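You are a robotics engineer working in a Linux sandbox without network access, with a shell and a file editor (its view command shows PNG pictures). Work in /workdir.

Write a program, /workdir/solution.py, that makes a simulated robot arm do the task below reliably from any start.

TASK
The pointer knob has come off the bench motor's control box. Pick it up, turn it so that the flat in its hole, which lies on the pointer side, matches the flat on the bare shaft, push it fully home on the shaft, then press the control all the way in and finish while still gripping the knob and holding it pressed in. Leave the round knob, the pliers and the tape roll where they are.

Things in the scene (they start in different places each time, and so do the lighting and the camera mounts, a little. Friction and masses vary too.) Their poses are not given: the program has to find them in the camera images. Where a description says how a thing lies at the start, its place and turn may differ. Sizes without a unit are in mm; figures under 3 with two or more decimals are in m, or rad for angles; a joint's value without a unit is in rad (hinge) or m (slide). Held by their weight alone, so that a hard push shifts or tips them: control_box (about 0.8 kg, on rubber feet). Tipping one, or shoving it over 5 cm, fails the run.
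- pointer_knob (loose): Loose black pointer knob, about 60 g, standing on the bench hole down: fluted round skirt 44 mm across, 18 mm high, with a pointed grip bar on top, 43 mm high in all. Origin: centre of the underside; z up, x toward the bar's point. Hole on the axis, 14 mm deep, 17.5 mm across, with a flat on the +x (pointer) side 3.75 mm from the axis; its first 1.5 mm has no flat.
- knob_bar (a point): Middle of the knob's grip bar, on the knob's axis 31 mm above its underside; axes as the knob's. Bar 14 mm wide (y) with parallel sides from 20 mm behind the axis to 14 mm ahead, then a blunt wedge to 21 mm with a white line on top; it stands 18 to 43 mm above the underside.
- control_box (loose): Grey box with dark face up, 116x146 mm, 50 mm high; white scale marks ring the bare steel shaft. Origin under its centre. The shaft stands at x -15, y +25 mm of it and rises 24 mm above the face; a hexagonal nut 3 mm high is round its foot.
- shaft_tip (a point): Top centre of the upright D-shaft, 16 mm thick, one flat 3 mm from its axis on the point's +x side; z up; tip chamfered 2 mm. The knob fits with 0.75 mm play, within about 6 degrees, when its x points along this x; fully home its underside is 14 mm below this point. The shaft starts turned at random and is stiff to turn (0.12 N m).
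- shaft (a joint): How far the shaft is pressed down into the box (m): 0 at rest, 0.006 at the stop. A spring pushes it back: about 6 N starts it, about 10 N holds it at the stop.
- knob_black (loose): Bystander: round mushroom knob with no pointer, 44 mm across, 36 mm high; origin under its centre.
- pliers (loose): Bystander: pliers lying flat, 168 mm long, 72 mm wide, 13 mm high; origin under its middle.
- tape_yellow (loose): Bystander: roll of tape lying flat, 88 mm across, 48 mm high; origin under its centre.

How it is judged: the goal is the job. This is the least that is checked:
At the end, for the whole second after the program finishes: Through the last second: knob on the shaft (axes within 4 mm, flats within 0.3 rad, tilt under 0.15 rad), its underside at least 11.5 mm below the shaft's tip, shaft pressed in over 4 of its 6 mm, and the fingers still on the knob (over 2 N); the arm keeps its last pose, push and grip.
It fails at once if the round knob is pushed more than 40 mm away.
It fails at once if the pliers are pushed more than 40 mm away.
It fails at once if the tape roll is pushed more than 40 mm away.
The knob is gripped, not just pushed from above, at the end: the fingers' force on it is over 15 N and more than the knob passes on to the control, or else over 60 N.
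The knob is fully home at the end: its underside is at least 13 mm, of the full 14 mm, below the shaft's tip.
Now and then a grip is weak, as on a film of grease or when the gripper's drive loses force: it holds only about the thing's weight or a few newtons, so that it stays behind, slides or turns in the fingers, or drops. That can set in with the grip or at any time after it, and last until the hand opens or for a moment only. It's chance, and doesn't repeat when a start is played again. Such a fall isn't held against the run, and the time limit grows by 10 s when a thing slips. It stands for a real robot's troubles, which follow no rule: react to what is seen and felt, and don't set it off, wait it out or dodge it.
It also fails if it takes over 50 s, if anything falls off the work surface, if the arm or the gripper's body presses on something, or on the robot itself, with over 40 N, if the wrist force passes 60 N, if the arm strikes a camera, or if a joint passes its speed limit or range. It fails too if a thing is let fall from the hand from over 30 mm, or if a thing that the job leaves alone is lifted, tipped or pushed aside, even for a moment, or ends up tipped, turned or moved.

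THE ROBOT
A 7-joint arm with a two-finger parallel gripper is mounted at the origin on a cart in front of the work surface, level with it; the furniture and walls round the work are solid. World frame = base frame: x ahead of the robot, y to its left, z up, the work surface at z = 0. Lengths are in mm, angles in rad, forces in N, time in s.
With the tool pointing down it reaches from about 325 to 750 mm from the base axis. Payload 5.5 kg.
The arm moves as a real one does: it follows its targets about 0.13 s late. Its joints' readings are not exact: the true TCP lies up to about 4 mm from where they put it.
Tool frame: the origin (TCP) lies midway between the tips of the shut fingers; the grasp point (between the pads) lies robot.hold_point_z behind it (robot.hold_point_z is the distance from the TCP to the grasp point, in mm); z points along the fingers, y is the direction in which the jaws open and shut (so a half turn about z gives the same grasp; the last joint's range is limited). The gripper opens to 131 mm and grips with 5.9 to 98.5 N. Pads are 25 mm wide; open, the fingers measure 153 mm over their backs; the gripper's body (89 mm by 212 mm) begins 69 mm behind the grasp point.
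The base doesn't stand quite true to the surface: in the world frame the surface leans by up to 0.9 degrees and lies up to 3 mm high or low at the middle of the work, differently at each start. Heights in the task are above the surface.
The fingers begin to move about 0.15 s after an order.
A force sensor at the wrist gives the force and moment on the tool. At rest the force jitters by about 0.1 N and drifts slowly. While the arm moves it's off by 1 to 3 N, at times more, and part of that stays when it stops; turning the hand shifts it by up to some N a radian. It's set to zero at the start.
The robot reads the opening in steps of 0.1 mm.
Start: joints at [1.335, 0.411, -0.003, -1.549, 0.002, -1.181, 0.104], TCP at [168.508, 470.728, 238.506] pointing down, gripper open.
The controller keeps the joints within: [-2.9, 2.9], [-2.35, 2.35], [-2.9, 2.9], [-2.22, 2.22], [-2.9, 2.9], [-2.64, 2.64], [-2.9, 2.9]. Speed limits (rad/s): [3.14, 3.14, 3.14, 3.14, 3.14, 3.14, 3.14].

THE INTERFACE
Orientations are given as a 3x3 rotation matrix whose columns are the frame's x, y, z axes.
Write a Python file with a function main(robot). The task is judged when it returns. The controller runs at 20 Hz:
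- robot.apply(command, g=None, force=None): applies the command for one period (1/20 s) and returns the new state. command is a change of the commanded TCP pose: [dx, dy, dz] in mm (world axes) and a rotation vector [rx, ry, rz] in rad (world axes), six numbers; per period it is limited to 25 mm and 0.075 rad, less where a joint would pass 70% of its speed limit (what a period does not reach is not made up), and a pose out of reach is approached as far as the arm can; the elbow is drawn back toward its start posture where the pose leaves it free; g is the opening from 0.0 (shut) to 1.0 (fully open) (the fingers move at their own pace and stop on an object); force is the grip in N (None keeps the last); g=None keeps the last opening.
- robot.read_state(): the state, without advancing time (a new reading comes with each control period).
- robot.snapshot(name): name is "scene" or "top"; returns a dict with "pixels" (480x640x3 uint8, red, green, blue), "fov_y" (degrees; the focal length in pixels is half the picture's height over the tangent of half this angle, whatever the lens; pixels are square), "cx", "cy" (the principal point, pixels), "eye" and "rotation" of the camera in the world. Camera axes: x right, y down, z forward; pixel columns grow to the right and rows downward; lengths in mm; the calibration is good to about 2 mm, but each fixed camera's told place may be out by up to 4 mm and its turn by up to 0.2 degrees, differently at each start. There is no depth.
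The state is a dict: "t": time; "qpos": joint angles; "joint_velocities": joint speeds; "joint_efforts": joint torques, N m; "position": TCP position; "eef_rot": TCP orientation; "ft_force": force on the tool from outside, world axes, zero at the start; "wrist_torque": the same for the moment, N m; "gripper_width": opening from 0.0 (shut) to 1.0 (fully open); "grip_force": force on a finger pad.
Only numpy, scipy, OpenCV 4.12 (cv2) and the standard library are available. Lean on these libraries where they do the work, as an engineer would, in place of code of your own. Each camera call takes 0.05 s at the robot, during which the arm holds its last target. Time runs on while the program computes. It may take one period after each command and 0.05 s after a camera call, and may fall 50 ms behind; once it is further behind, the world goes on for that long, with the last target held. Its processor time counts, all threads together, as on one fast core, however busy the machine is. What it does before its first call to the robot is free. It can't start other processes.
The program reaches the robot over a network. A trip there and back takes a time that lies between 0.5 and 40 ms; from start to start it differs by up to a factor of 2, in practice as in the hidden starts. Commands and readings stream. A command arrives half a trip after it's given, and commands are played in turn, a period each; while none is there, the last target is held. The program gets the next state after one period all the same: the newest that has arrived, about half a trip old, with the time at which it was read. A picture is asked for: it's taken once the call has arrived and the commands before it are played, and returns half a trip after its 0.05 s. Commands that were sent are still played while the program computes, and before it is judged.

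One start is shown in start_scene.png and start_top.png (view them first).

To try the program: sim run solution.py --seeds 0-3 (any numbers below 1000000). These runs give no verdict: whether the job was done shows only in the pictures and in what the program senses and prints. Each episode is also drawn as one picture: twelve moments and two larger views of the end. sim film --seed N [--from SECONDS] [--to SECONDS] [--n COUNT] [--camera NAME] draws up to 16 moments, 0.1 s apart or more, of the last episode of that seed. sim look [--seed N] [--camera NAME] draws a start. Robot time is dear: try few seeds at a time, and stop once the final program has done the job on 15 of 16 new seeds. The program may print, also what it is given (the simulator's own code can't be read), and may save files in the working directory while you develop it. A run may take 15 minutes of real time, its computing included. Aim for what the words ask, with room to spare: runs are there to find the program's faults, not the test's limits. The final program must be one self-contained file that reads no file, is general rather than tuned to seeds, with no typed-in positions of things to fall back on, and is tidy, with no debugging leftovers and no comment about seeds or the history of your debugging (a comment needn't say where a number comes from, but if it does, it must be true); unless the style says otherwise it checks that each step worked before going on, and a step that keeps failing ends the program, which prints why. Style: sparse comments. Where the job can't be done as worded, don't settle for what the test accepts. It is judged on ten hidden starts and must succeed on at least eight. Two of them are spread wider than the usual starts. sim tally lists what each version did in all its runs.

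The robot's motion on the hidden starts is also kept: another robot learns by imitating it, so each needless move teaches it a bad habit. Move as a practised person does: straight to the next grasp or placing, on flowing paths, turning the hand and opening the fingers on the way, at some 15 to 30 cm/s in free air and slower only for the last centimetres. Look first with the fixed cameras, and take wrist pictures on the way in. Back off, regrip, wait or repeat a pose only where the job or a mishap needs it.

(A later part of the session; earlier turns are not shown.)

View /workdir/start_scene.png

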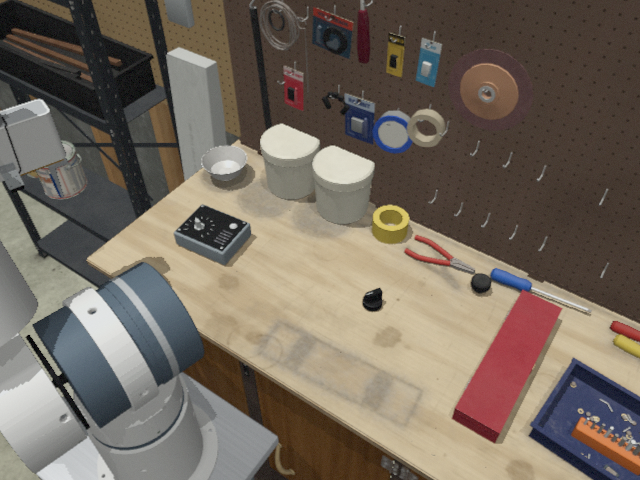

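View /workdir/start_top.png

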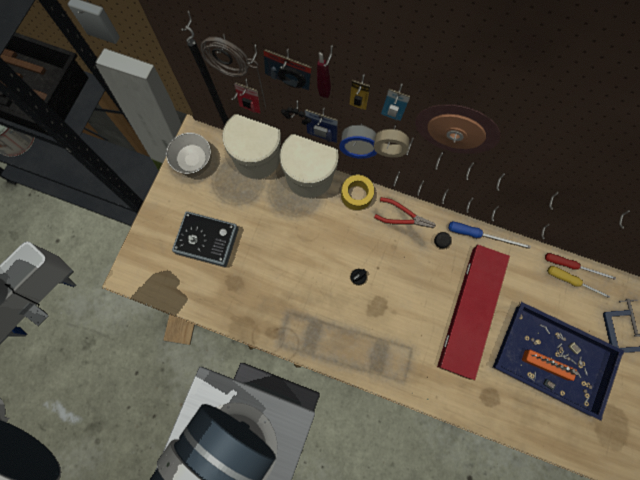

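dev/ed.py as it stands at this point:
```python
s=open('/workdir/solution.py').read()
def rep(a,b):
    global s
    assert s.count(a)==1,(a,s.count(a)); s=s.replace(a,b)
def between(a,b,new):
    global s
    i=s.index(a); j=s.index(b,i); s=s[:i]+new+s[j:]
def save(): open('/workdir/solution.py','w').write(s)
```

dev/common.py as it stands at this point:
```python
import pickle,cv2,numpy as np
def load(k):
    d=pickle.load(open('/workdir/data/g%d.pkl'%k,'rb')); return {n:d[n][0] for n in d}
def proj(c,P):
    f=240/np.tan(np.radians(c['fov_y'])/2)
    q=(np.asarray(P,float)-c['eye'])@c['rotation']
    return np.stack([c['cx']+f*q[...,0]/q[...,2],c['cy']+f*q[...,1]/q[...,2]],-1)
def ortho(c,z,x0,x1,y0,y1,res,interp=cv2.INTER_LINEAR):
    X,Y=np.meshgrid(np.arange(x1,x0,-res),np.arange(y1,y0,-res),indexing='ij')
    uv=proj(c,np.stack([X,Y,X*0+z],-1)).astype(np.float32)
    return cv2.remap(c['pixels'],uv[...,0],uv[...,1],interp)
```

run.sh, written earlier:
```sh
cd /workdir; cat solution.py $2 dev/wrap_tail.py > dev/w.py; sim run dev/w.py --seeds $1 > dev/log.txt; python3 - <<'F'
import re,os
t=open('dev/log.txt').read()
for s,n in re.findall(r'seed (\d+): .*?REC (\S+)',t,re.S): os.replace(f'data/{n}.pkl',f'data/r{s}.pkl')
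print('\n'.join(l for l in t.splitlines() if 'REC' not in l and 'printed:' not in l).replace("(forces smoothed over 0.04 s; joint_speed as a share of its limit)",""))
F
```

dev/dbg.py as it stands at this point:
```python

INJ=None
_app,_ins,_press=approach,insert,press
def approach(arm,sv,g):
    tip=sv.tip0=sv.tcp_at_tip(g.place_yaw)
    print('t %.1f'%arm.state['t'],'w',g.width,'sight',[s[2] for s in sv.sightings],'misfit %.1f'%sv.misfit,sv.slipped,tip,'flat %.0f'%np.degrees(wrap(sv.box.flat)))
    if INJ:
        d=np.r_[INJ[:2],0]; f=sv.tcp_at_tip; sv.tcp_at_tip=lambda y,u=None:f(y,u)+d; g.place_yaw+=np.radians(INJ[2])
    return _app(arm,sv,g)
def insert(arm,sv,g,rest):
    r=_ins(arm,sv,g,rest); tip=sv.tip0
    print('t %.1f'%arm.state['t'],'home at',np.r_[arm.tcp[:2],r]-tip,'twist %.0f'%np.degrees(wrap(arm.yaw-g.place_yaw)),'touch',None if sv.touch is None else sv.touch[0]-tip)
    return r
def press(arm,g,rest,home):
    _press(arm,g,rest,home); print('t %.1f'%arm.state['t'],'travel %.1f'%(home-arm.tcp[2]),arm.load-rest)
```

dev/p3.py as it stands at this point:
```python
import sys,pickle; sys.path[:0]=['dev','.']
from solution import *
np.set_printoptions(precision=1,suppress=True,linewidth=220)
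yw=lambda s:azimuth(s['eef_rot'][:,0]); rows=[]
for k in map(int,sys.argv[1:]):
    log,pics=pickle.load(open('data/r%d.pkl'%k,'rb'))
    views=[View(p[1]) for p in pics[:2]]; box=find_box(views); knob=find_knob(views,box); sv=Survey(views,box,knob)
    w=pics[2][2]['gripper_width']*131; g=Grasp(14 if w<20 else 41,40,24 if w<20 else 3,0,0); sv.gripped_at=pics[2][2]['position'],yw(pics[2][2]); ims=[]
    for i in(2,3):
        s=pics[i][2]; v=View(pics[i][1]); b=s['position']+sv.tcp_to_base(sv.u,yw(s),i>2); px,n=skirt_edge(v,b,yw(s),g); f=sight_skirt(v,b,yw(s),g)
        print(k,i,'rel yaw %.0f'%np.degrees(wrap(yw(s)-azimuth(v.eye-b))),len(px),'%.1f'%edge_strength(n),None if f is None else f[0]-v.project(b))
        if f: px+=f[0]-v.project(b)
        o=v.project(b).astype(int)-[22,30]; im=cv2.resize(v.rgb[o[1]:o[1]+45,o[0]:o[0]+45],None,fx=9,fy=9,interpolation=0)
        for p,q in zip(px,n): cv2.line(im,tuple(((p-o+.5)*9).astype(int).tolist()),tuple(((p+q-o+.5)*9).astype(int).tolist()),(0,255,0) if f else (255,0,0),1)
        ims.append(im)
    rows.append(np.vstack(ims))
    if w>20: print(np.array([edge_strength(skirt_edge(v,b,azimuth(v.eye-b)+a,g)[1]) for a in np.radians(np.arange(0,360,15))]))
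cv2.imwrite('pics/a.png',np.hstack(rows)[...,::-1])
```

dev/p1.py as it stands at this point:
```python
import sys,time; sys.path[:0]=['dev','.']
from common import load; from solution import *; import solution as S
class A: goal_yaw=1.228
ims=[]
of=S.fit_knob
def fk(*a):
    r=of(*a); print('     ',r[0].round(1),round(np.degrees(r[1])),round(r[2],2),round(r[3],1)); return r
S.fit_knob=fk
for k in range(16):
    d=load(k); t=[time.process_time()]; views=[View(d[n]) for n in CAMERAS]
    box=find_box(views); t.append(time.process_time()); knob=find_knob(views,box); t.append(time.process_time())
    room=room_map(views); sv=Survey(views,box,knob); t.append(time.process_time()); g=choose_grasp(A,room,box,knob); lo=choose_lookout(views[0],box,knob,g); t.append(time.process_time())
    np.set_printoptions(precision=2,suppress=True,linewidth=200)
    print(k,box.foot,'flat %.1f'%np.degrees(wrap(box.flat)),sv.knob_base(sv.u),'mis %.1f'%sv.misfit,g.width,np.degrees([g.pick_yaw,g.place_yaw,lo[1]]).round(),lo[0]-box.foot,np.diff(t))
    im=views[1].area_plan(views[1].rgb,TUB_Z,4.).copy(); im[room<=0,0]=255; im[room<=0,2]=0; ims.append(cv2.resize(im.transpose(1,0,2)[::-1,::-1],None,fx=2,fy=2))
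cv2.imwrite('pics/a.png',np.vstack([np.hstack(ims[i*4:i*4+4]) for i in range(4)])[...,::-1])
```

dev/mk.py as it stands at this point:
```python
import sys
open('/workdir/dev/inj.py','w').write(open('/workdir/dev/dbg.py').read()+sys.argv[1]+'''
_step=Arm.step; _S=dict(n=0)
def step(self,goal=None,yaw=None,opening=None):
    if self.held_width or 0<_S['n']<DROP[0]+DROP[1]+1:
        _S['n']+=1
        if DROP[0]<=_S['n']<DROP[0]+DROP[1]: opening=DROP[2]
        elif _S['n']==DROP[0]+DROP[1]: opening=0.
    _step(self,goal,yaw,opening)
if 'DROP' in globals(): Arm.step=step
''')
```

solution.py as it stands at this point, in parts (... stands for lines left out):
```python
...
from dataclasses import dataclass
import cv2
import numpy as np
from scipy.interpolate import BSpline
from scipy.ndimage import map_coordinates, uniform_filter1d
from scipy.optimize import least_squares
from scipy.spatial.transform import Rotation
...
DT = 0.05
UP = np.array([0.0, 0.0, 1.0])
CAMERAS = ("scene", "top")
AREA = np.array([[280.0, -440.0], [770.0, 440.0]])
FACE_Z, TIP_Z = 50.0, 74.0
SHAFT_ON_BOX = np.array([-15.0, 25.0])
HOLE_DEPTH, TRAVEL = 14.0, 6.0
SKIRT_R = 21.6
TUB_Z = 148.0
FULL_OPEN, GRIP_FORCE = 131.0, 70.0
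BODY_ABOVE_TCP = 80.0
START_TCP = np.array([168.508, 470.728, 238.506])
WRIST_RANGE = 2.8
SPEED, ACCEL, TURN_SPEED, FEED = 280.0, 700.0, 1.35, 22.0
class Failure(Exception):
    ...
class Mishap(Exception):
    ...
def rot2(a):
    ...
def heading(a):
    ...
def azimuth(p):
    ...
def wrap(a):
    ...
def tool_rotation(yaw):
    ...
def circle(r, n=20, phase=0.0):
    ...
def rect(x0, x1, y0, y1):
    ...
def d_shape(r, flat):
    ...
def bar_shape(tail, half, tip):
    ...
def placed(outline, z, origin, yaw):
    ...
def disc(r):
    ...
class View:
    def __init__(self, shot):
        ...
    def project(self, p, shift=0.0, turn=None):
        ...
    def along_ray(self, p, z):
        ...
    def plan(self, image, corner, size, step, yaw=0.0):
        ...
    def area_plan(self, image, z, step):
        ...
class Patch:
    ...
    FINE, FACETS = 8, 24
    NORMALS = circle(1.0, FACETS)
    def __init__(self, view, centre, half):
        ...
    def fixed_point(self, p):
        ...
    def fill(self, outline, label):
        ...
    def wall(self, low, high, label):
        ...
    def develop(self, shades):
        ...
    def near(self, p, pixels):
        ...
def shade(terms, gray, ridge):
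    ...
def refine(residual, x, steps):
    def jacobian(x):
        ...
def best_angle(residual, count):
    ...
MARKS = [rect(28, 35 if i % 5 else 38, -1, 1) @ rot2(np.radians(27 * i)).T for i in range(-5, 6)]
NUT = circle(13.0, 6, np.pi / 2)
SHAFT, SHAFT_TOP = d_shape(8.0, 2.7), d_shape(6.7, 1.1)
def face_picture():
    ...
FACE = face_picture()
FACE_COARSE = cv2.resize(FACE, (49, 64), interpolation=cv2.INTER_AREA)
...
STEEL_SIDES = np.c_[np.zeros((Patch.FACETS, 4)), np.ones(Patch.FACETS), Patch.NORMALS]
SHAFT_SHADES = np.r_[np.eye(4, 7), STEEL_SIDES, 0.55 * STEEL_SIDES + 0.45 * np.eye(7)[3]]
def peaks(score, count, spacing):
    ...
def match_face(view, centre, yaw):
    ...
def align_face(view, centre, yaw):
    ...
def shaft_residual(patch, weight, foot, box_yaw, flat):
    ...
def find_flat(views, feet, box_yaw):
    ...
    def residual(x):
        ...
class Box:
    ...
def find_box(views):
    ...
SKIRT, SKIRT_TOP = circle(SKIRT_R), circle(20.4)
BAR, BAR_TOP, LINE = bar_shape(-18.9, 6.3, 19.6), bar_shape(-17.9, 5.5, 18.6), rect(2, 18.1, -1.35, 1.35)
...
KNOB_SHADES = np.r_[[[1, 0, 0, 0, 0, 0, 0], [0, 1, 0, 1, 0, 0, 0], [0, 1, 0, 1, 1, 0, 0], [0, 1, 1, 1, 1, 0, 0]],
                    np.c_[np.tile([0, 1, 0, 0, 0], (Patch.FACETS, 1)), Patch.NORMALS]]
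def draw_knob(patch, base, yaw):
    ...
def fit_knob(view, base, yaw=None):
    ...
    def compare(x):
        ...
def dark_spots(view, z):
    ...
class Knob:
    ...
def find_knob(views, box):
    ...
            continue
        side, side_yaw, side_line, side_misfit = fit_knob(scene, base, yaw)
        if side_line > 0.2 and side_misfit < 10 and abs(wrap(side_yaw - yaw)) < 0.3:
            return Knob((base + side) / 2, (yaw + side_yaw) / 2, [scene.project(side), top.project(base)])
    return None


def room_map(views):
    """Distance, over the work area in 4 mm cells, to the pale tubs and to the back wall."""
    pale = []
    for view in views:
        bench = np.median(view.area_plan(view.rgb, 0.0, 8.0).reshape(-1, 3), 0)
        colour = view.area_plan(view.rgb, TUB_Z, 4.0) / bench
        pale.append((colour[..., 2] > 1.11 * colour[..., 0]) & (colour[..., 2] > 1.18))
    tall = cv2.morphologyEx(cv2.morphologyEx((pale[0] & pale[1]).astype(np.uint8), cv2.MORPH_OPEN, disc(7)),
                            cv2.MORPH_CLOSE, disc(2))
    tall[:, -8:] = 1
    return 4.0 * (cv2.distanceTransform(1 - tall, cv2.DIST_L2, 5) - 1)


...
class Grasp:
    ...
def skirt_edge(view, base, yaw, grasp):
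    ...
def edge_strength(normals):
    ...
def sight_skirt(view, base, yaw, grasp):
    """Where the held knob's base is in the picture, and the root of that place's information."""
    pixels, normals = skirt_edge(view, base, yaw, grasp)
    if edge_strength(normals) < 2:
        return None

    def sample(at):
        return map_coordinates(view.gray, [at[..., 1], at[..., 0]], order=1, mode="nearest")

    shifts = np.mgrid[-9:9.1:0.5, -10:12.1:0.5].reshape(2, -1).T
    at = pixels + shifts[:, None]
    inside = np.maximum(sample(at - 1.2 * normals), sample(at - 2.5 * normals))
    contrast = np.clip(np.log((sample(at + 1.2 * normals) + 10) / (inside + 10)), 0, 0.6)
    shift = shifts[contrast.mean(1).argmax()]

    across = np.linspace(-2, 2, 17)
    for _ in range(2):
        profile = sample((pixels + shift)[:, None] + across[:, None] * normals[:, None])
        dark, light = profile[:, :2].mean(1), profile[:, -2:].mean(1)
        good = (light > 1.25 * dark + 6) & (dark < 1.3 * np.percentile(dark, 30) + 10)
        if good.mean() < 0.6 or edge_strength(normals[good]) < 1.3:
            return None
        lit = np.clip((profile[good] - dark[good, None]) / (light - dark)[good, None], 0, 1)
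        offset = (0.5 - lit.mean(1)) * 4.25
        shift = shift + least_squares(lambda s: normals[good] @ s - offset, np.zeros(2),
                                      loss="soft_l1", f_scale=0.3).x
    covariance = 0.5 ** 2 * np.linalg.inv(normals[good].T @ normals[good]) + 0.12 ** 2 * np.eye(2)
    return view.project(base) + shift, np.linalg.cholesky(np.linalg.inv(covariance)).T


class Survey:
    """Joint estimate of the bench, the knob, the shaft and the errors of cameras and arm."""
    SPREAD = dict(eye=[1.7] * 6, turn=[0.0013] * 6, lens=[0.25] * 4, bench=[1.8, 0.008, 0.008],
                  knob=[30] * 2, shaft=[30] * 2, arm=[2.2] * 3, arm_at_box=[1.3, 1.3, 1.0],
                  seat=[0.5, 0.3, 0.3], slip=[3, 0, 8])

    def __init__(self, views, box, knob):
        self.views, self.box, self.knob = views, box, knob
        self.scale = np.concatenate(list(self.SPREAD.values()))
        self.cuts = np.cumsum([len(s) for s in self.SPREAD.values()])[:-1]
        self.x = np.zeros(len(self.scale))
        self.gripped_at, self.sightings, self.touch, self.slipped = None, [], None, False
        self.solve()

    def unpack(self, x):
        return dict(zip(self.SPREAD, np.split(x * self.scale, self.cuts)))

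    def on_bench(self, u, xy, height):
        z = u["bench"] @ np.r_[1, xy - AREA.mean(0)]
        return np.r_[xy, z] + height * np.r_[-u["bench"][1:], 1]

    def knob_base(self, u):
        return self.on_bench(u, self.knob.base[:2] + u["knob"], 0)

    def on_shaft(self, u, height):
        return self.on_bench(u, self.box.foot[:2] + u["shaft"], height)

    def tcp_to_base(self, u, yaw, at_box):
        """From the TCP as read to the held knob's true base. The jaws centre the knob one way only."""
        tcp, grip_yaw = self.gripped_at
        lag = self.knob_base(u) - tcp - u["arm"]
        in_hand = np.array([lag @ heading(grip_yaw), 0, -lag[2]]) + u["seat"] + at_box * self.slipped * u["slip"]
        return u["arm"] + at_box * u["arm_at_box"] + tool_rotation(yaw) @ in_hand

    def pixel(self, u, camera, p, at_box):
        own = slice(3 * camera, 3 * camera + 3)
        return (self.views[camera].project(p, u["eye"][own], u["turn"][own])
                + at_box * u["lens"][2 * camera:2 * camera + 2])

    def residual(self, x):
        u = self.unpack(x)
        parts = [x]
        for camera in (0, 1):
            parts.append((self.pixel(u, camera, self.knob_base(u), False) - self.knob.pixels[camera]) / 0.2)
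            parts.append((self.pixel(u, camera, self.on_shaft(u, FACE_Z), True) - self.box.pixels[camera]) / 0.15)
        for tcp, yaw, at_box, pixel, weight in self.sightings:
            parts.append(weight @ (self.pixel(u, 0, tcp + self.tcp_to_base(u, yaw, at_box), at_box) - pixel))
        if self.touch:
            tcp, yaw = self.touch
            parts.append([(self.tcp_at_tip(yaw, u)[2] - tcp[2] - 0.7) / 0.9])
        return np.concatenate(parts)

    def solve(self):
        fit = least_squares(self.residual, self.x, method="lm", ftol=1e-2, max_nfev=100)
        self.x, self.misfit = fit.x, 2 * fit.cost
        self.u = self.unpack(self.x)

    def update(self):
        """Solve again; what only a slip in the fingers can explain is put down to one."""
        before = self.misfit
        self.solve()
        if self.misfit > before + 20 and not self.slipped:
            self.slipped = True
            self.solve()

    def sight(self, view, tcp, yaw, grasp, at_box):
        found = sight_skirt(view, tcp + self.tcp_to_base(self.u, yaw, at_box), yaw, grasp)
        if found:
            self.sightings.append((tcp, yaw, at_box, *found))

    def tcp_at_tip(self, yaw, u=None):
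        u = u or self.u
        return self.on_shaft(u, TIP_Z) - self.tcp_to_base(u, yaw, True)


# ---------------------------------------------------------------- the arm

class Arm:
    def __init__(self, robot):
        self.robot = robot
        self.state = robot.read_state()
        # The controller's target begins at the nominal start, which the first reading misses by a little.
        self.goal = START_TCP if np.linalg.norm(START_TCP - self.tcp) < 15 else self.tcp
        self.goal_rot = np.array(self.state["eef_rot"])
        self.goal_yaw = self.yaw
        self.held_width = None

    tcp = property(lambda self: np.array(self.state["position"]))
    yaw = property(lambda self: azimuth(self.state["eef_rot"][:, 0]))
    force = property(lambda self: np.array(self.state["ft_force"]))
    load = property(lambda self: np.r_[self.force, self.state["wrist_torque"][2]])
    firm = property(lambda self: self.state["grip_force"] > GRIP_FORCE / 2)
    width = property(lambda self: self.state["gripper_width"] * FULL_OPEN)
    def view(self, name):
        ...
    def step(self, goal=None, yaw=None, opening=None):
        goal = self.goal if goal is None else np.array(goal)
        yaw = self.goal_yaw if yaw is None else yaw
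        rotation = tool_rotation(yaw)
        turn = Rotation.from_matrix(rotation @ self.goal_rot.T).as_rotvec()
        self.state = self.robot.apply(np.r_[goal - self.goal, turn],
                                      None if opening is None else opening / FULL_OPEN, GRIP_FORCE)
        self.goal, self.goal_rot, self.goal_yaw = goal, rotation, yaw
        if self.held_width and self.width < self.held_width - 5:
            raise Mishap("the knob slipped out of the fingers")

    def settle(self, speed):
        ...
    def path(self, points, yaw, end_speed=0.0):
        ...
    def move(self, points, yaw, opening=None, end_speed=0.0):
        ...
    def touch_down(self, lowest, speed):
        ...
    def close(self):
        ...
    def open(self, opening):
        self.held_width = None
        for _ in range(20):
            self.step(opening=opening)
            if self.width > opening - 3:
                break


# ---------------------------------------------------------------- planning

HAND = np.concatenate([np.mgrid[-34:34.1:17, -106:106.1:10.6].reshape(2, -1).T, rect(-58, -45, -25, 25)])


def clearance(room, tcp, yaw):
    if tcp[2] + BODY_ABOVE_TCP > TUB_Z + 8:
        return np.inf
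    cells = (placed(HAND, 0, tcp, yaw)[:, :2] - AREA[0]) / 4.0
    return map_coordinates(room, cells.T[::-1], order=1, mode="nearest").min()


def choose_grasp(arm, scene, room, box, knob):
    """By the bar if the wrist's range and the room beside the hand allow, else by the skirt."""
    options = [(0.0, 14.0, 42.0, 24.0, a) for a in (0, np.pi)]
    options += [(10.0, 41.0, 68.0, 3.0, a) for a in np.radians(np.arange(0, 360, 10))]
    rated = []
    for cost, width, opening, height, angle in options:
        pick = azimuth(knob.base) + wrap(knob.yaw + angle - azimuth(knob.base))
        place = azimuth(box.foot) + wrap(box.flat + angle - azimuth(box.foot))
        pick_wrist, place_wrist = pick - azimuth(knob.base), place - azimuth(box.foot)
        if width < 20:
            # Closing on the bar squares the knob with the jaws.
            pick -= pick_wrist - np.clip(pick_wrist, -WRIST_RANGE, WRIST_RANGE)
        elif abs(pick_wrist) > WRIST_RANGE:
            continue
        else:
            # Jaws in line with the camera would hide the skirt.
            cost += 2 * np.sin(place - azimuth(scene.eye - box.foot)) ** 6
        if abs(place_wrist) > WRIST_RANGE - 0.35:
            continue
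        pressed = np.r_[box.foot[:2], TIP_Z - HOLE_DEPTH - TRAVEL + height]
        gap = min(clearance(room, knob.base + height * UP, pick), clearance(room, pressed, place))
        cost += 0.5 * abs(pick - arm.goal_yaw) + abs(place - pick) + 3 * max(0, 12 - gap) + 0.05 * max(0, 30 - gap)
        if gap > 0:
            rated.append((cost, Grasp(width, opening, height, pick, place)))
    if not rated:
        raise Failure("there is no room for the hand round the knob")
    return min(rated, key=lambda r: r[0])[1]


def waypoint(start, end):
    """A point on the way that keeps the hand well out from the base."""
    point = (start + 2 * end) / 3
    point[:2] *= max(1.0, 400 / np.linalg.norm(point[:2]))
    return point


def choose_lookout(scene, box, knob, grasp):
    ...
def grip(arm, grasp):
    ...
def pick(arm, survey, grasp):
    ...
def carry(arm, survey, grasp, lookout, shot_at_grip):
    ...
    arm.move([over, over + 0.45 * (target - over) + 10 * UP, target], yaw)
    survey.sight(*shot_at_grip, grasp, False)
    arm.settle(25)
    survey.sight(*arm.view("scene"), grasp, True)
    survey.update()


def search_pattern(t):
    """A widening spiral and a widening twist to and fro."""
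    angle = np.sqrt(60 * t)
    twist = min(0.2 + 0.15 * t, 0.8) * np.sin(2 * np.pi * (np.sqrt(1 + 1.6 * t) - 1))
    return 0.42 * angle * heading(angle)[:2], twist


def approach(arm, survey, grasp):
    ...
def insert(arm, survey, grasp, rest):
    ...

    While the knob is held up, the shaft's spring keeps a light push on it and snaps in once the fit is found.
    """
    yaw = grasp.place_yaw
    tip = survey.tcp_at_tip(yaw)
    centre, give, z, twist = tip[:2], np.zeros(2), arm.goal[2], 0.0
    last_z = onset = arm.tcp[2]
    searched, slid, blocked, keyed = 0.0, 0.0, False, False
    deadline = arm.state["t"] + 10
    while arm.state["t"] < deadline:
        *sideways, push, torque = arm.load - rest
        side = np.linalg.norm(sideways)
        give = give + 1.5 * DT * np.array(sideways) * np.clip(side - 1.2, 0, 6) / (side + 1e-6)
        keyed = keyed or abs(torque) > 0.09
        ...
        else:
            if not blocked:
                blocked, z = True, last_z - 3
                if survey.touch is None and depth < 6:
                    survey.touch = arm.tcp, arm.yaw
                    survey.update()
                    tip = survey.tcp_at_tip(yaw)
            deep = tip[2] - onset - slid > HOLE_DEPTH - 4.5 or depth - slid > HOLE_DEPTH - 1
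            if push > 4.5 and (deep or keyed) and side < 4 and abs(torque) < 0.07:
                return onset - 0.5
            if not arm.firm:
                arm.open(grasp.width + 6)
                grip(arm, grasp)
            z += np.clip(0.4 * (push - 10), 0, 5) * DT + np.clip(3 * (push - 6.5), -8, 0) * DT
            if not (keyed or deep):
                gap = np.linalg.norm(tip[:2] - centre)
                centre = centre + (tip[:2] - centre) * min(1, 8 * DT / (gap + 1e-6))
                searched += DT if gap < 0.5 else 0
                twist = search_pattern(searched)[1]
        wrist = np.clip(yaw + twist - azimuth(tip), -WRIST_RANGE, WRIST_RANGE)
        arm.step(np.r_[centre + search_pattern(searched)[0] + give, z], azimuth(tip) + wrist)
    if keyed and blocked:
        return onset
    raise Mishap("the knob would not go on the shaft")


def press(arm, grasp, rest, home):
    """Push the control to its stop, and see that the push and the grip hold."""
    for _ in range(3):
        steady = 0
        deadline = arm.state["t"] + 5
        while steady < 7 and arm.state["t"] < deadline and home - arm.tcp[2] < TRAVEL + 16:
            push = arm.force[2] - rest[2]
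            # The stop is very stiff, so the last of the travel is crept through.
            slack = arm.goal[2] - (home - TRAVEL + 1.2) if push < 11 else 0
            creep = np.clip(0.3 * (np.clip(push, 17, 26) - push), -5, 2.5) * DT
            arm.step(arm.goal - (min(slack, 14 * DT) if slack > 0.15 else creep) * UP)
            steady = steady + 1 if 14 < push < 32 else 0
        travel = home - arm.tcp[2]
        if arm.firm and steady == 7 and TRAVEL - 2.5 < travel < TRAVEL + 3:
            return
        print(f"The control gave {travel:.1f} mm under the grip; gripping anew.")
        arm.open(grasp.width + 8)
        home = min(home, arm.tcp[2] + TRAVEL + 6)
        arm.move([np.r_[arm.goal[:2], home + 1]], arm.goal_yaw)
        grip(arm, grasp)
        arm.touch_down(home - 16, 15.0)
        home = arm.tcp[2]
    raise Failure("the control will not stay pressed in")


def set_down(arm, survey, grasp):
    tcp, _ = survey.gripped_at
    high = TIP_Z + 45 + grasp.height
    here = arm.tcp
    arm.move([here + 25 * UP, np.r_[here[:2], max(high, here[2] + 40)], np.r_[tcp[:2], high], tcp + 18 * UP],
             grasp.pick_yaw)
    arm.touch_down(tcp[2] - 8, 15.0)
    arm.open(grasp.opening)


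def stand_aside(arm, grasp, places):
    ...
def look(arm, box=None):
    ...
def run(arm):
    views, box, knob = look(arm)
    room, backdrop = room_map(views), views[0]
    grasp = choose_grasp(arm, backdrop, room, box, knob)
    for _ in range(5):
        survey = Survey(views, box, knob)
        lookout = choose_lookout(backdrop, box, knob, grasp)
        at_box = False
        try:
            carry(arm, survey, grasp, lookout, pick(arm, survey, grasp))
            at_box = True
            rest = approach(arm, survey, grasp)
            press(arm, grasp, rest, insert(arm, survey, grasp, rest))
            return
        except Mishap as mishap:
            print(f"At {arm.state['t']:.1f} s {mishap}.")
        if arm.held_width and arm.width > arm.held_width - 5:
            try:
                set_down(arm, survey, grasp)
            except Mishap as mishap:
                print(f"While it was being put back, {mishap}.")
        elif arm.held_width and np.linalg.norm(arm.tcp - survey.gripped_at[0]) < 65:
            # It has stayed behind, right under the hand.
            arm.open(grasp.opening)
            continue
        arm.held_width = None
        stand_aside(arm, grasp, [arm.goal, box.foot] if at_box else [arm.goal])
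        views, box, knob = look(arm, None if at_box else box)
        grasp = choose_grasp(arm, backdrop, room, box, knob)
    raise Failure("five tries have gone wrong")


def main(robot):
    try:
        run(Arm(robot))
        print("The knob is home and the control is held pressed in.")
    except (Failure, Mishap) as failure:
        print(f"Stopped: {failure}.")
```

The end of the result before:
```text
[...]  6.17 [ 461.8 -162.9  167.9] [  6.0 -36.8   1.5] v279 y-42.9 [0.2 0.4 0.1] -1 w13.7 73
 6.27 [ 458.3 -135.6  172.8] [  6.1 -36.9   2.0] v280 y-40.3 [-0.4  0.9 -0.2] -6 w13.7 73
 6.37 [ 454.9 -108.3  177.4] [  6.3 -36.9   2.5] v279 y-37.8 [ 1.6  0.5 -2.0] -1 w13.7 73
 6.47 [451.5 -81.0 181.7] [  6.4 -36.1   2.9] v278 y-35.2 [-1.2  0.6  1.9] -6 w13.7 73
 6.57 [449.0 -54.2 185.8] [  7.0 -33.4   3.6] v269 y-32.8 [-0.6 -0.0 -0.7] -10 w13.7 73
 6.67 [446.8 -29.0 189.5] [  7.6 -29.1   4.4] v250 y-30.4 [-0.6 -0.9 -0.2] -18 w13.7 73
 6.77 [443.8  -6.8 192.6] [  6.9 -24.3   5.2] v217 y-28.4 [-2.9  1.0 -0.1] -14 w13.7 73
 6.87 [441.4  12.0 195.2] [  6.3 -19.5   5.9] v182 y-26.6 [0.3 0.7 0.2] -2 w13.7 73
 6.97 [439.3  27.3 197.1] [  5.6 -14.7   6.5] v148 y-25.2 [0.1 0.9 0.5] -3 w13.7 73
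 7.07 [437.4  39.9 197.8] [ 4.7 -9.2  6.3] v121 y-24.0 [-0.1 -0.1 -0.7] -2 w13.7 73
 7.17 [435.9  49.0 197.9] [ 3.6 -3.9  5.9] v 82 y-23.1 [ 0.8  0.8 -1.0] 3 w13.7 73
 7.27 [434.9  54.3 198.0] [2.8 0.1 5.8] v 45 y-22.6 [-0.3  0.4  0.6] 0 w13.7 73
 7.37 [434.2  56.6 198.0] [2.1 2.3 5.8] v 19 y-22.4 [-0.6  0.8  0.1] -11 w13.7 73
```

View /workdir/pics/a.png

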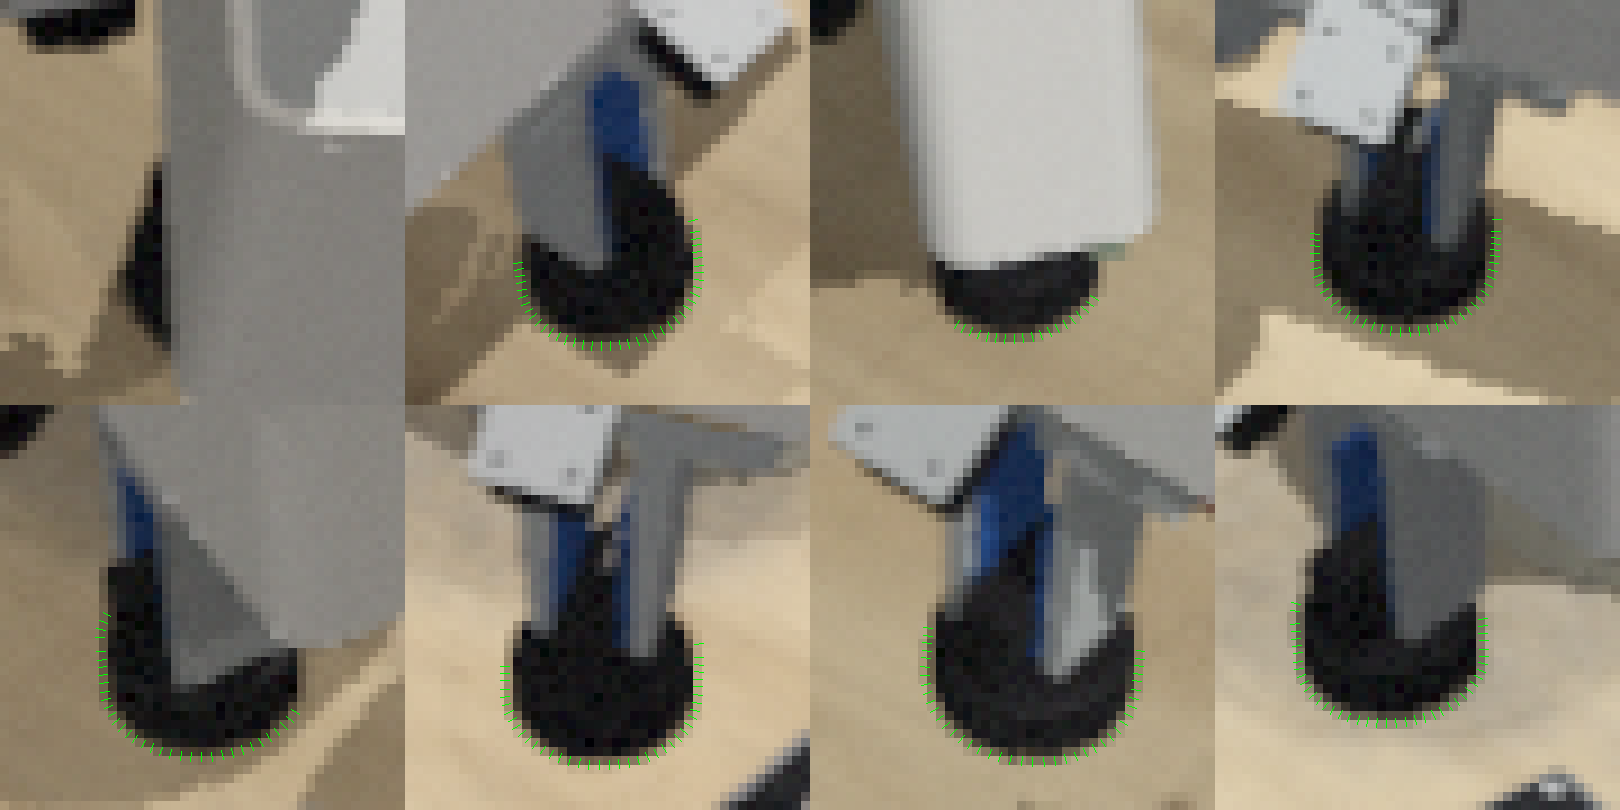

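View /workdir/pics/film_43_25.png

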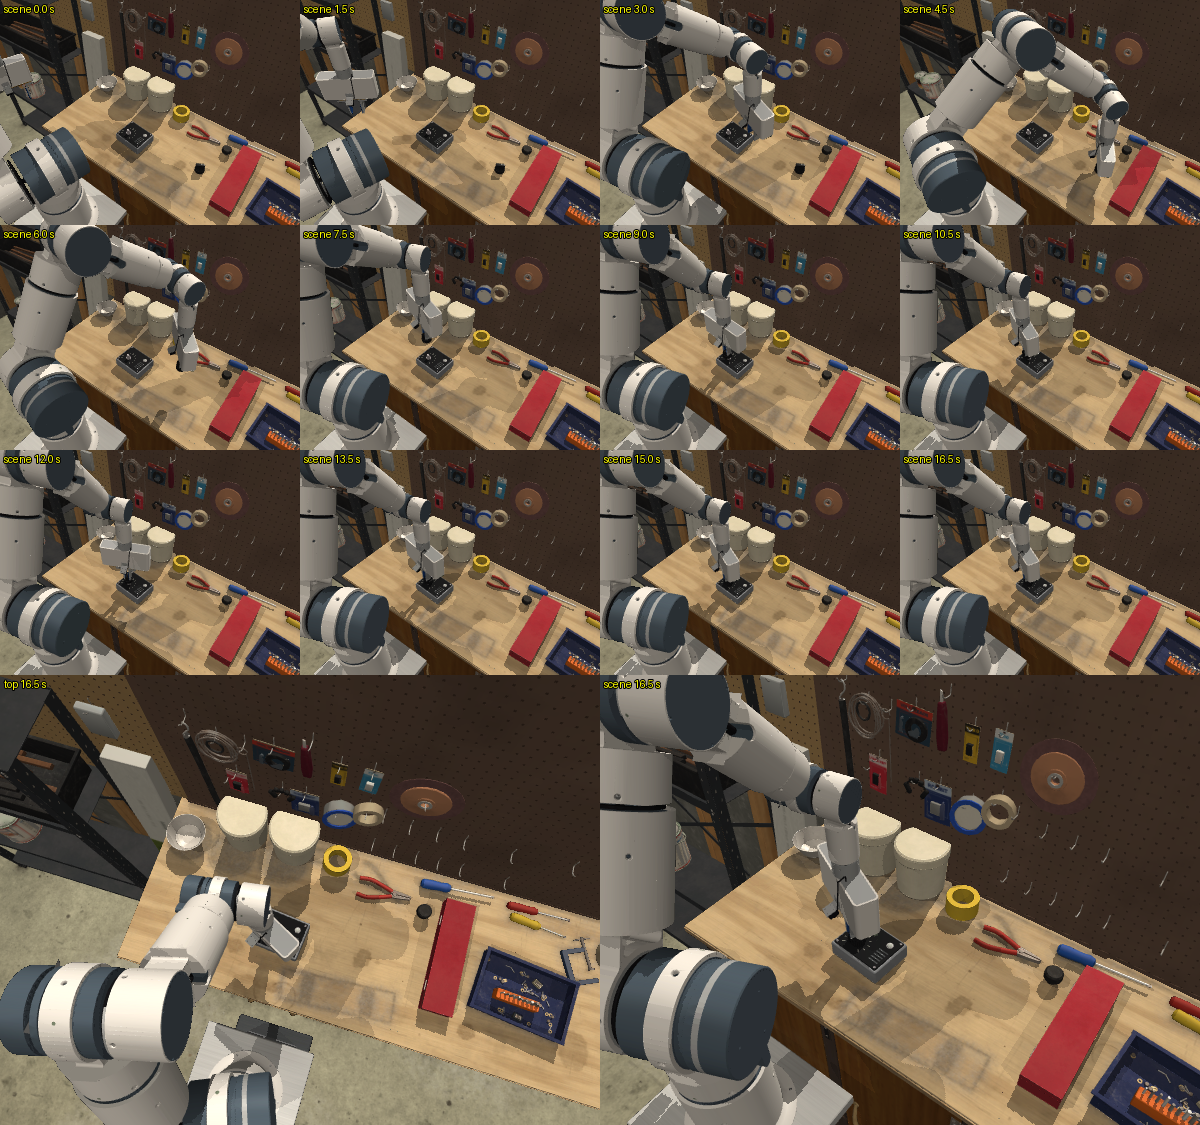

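```bash
cd /workdir; python3 - <<'E'
import sys; sys.path.insert(0,'dev')
from ed import *
rep("(0.0, 14.0, 42.0, 24.0, a)","(0.0, 14.0, 42.0, 26.5, a)")
rep("""    firm = property(lambda self: self.state["grip_force"] > GRIP_FORCE / 2)
""","""    firm = property(lambda self: self.weak_periods < 4)
""")
rep("""        self.held_width = None

    tcp""","""        self.held_width, self.weak_periods = None, 0

    tcp""")
rep("""        if self.held_width and self.width < self.held_width - 5:""","""        self.weak_periods = 0 if self.state["grip_force"] > GRIP_FORCE / 2 else self.weak_periods + 1
        if self.held_width and self.width < self.held_width - 5:""")
between("def search_pattern","def approach",'''def spiral(t):
    angle = np.sqrt(60 * t)
    return 0.42 * angle * heading(angle)[:2]


def sweep(t):
    """A widening twist to and fro."""
    return min(0.2 + 0.15 * t, 0.8) * np.sin(2 * np.pi * (np.sqrt(1 + 1.6 * t) - 1))


def regrip(arm, grasp, z):
    arm.move([np.r_[arm.goal[:2], z]], arm.goal_yaw)
    arm.open(grasp.width + 8)
    grip(arm, grasp)


''')
rep("searched, slid, blocked, keyed = 0.0, 0.0, False, False","circled, swept, slid, blocked, keyed = 0.0, 0.0, 0.0, False, False")
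between("            deep = tip[2]","        wrist = np.clip",'''            deep = tip[2] - onset - slid > HOLE_DEPTH - 4.5 or depth - slid > HOLE_DEPTH - 1
            if (deep or keyed) and push > (7.0 if swept else 4.5) and side < 4 and abs(torque) < 0.07:
                return min(onset - 0.5, last_z + 5)
            if not arm.firm:
                regrip(arm, grasp, onset + 1)
                z, last_z, blocked = arm.goal[2], arm.tcp[2], False
                continue
            z += DT * (np.clip(0.4 * (push - 10), 0, 5) + np.clip(3 * (push - 7.5), -8, 0))
            gap = np.linalg.norm(tip[:2] - centre)
            if gap > 0.5 and not (keyed or deep):
                centre = centre + (tip[:2] - centre) * min(1, 8 * DT / gap)
            elif not (keyed or deep):
                # A side load means the tip has found the hole's mouth, and only the flats are left to match.
                circled += DT if side < 2.5 else 0
                swept += DT
                twist = sweep(swept)
''')
rep("centre + search_pattern(searched)[0] + give","centre + spiral(circled) + give")
rep("""    if keyed and blocked:
        return onset
""","""    if keyed and blocked:
        return min(onset, last_z + 5)
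""")
between("def press(","def set_down",'''def press(arm, grasp, rest, home):
    """Push the control to its stop, and see that the push and the grip hold."""
    for _ in range(3):
        short_of_stop = home - TRAVEL + 1.4
        z, steady, last_z = max(arm.goal[2], short_of_stop), 0, np.inf
        deadline = arm.state["t"] + 6
        while steady < 7 and arm.firm and arm.state["t"] < deadline:
            push = arm.force[2] - rest[2]
            sinking, last_z = last_z - arm.tcp[2] > 6 * DT, arm.tcp[2]
            if z > short_of_stop and push < 11:
                z = max(z - 14 * DT, short_of_stop)
            elif not sinking:
                # The stop is very stiff, so the last of the travel is crept through.
                z -= DT * np.clip(0.35 * (np.clip(push, 17, 26) - push), -5, 3)
            arm.step(np.r_[arm.goal[:2], z])
            steady = steady + 1 if 14 < push < 32 else 0
        travel = home - arm.tcp[2]
        if arm.firm and steady == 7 and TRAVEL - 2.5 < travel < TRAVEL + 3:
            print(f"The control is held {travel:.1f} mm in, by a push of {push:.0f} N "
                  f"and a grip of {arm.state['grip_force']:.0f} N.")
            return
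        print(f"The push or the grip did not hold, {travel:.1f} mm in; gripping anew.")
        regrip(arm, grasp, min(home + 1, arm.tcp[2] + 12))
        arm.touch_down(arm.tcp[2] - 16, 10.0)
        home = arm.tcp[2]
    raise Failure("the control will not stay pressed in")


''')
rep("""            press(arm, grasp, rest, insert(arm, survey, grasp, rest))
""","""            home = insert(arm, survey, grasp, rest)
            print(f"The knob is home, some {survey.tcp_at_tip(grasp.place_yaw)[2] - home:.0f} mm down the shaft.")
            press(arm, grasp, rest, home)
""")
rep("""        print("The knob is home and the control is held pressed in.")
""","")
rep('''    return 4.0 * (cv2.distanceTransform(1 - tall, cv2.DIST_L2, 5) - 1)
''','''    return distance_to(tall)


def clutter_map(top, knob):
    """Distance to whatever else lies on the bench: it is much darker, redder or yellower than the wood."""
    colour = top.area_plan(top.rgb, 25.0, 4.0) / bench_colour(top)
    odd = (colour.max(2) < 0.42) | (colour[..., 1:].min(2) < 0.7 * colour[..., 0])
    odd = cv2.morphologyEx(odd.astype(np.uint8), cv2.MORPH_OPEN, np.ones((2, 2), np.uint8))
    return distance_to(cv2.circle(odd, tuple(((knob.base[:2] - AREA[0]) / 4).astype(int).tolist()), 10, 0, -1))
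''')
rep('''def room_map(views):
    """Distance, over the work area in 4 mm cells, to the pale tubs and to the back wall."""''','''def bench_colour(view):
    return np.median(view.area_plan(view.rgb, 0.0, 8.0).reshape(-1, 3), 0)


def distance_to(mask):
    """Over the work area, in 4 mm cells."""
    return 4.0 * (cv2.distanceTransform(1 - mask, cv2.DIST_L2, 5) - 1)


def room_map(views):
    """Distance to the tall, pale tubs and to the back wall with its hooks."""''')
rep("""        bench = np.median(view.area_plan(view.rgb, 0.0, 8.0).reshape(-1, 3), 0)
        colour = view.area_plan(view.rgb, TUB_Z, 4.0) / bench
""","""        colour = view.area_plan(view.rgb, TUB_Z, 4.0) / bench_colour(view)
""")
between("def clearance(","def choose_grasp",'''FINGERS = np.array([[x, y] for x in (-12, 0, 12) for y in (-52, -42, 42, 52)], float)


def clearance(distance, outline, at, yaw):
    cells = (placed(outline, 0, at, yaw)[:, :2] - AREA[0]) / 4.0
    return map_coordinates(distance, cells.T[::-1], order=1, mode="nearest").min()


''')
rep("rect(-58, -45, -25, 25)])\n\n\nFINGERS","rect(-58, -45, -25, 25)])\nFINGERS")
between("def choose_grasp","def waypoint",'''def choose_grasp(arm, views, room, box, knob):
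    """By the bar if the wrist's range and the room beside the hand allow, else by the skirt."""
    clutter = clutter_map(views[1], knob)
    options = [(14.0, 42.0, 26.5, a) for a in (0, np.pi)]
    options += [(41.0, 68.0, 3.0, a) for a in np.radians(np.arange(0, 360, 10))]
    rated = []
    for width, opening, height, angle in options:
        pick_wrist = wrap(knob.yaw + angle - azimuth(knob.base))
        place_wrist = wrap(box.flat + angle - azimuth(box.foot))
        # A few degrees out of reach do no harm on the bar: closing squares the knob with the jaws.
        pick = azimuth(knob.base) + np.clip(pick_wrist, -WRIST_RANGE, WRIST_RANGE)
        place = azimuth(box.foot) + place_wrist
        grasp = Grasp(width, opening, height, pick, place)
        if abs(place_wrist) > WRIST_RANGE - 0.35 or (grasp.by_skirt and abs(pick_wrist) > WRIST_RANGE):
            continue
        cost = 0.5 * abs(pick - arm.goal_yaw) + abs(place - pick)
        gap = clearance(room, HAND, knob.base, pick)
        if grasp.by_skirt:
            gap = min(gap, clearance(room, HAND, box.foot, place))
            cost += 10 + 0.6 * max(0, 10 - clearance(clutter, FINGERS, knob.base, pick))
            # Jaws in line with the camera would hide the skirt.
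            cost += 2 * np.sin(place - azimuth(views[0].eye - box.foot)) ** 6
        if gap > 0:
            rated.append((cost + 3 * max(0, 12 - gap) + 0.05 * max(0, 30 - gap), grasp))
    if not rated:
        raise Failure("there is no room for the hand round the knob")
    return min(rated, key=lambda r: r[0])[1]


''')
import ed
ed.s=ed.s.replace("choose_grasp(arm, backdrop, room, box, knob)","choose_grasp(arm, views, room, box, knob)")
save()
E
cat > dev/p1.py <<'E'
import sys,time,pickle,glob; sys.path[:0]=['dev','.']
from common import load; from solution import *
class A: goal_yaw=1.228
ims=[]
np.set_printoptions(precision=1,suppress=True,linewidth=200)
for k in list(range(16))+list(range(20,28)):
    views=[View(load(k)[n]) for n in CAMERAS] if k<16 else [View(p[1]) for p in pickle.load(open('data/r%d.pkl'%k,'rb'))[1][:2]]
    box=find_box(views); knob=find_knob(views,box); room=room_map(views); g=choose_grasp(A,views,room,box,knob); lo=choose_lookout(views[0],box,knob,g); cl=clutter_map(views[1],knob)
    print(k,g.width,np.degrees([g.pick_yaw,g.place_yaw,lo[1]]).round(),lo[0]-box.foot,'gap %.0f'%clearance(room,HAND,knob.base,g.pick_yaw))
    im=views[1].area_plan(views[1].rgb,25,4.).copy(); im[room<=0,0]=255; im[cl<0,2]=255
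    for p in (placed(HAND,0,knob.base,g.pick_yaw)[:,:2]-AREA[0])/4: 
        if 0<=p[0]<im.shape[1] and 0<=p[1]<im.shape[0]: im[int(p[1]),int(p[0])]=(0,255,0)
    ims.append(cv2.resize(im.transpose(1,0,2)[::-1,::-1],None,fx=2,fy=2,interpolation=0))
cv2.imwrite('pics/a.png',np.vstack([np.hstack(ims[i*4:i*4+4]) for i in range(6)])[...,::-1])
E
OMP_NUM_THREADS=1 python3 dev/p1.py
cat > dev/mk2.py <<'E'
import sys
open('/workdir/dev/inj.py','w').write(open('/workdir/dev/dbg.py').read()+'WHEN=%r'%sys.argv[1]+'''
_step=Arm.step; _S=dict(on=False,done=False)
def step(self,goal=None,yaw=None,opening=None):
    import sys
    if not _S['done'] and sys._getframe(1).f_code.co_name==WHEN: _S['on']=True
    if _S['on']:
        if opening is None: opening=self.held_width+0.8
        else: _S.update(on=False,done=True)
    _step(self,goal,yaw,opening)
Arm.step=step
''')
E
r(){ python3 dev/mk2.py "$2"; echo "== $2"; bash dev/run.sh $1 dev/inj.py | grep -v '^. run\|drawn'; }
r 28 press; r 29 insert
```

View /workdir/pics/a.png

```text
0 14.0 [-159.    1.    1.] [ 0.  0. 94.] gap 120
1 14.0 [ -5. -12. -12.] [ 6.  59.7 94. ] gap 122
2 14.0 [26. 21. 21.] [  0.   0. 124.] gap 220
3 14.0 [177. -21. -21.] [-6.4 59.7 79. ] gap 139
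4 14.0 [152. -12. -12.] [  0.   0. 109.] gap 26
5 41.0 [-16. -83. -83.] [ 10.1 -38.7 124. ] gap 40
6 14.0 [137. -29. -29.] [  0.   0. 124.] gap 12
7 14.0 [ 77. -14. -14.] [ 2.5 39.9 79. ] gap 58
8 14.0 [-52.   6.   6.] [  0.   0. 124.] gap 173
9 14.0 [-2. -2. -2.] [19.7 56.7 79. ] gap 27
10 41.0 [ -4. -87. -87.] [12.8 58.6 79. ] gap 6
11 14.0 [-18. 164. 164.] [ 0.  0. 94.] gap 106
12 14.0 [-133.   11.   11.] [ 2.4 39.9 79. ] gap 10
13 41.0 [ 31. -12. -12.] [27.  53.6 64. ] gap 27
14 14.0 [-63.  36.  36.] [  0.   0. 124.] gap 80
15 14.0 [-100.   11.   11.] [ 0.  0. 94.] gap 152
20 14.0 [-43.  -5.  -5.] [ 9.  59.3 94. ] gap 46
21 14.0 [14. -8. -8.] [  0.   0. 109.] gap 150
22 14.0 [158. -20. -20.] [10.3 59.1 64. ] gap 40
23 14.0 [-173.  -15.  -15.] [  0.   0. 109.] gap 98
24 14.0 [  66. -157. -157.] [-20.1  56.5  64. ] gap 132
25 14.0 [-58. -22. -22.] [  0.   0. 124.] gap 142
26 14.0 [-182.   -4.   -4.] [ 24.8 -86.5 124. ] gap 151
27 14.0 [91. 18. 18.] [-20.4  56.4  64. ] gap 112
== press
seed 28: ran (14.83 s, 0.3 s of it while the program computed)
  peaks : {'wrist_N': 18.87, 'joint_speed': 0.29}
    t 8.0 w 14.0 sight [False, True] misfit 12.1 False [421.38 184.76  97.38] flat -6
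    t 10.0 home at [ -0.39  -0.23 -13.23] twist -0 touch None
    The knob is home, some 13 mm down the shaft.
    The push or the grip did not hold, 4.6 mm in; gripping anew.
    The control is held 4.8 mm in, by a push of 18 N and a grip of 70 N.
    t 13.5 travel 5.5 [-4.06 -0.38 18.05 -0.  ]
== insert
seed 29: ran (13.87 s, 0.36 s of it while the program computed)
  peaks : {'wrist_N': 17.38, 'joint_speed': 0.38}
    t 6.9 w 14.0 sight [False, True] misfit 12.1 False [511.9  206.14 100.17] flat -27
    t 8.9 home at [  0.63   0.4  -10.73] twist -0 touch None
    The knob is home, some 11 mm down the shaft.
    The push or the grip did not hold, 0.5 mm in; gripping anew.
    The control is held 5.0 mm in, by a push of 17 N and a grip of 67 N.
    t 12.6 travel 8.3 [-4.78 -0.82 17.11  0.03]
```

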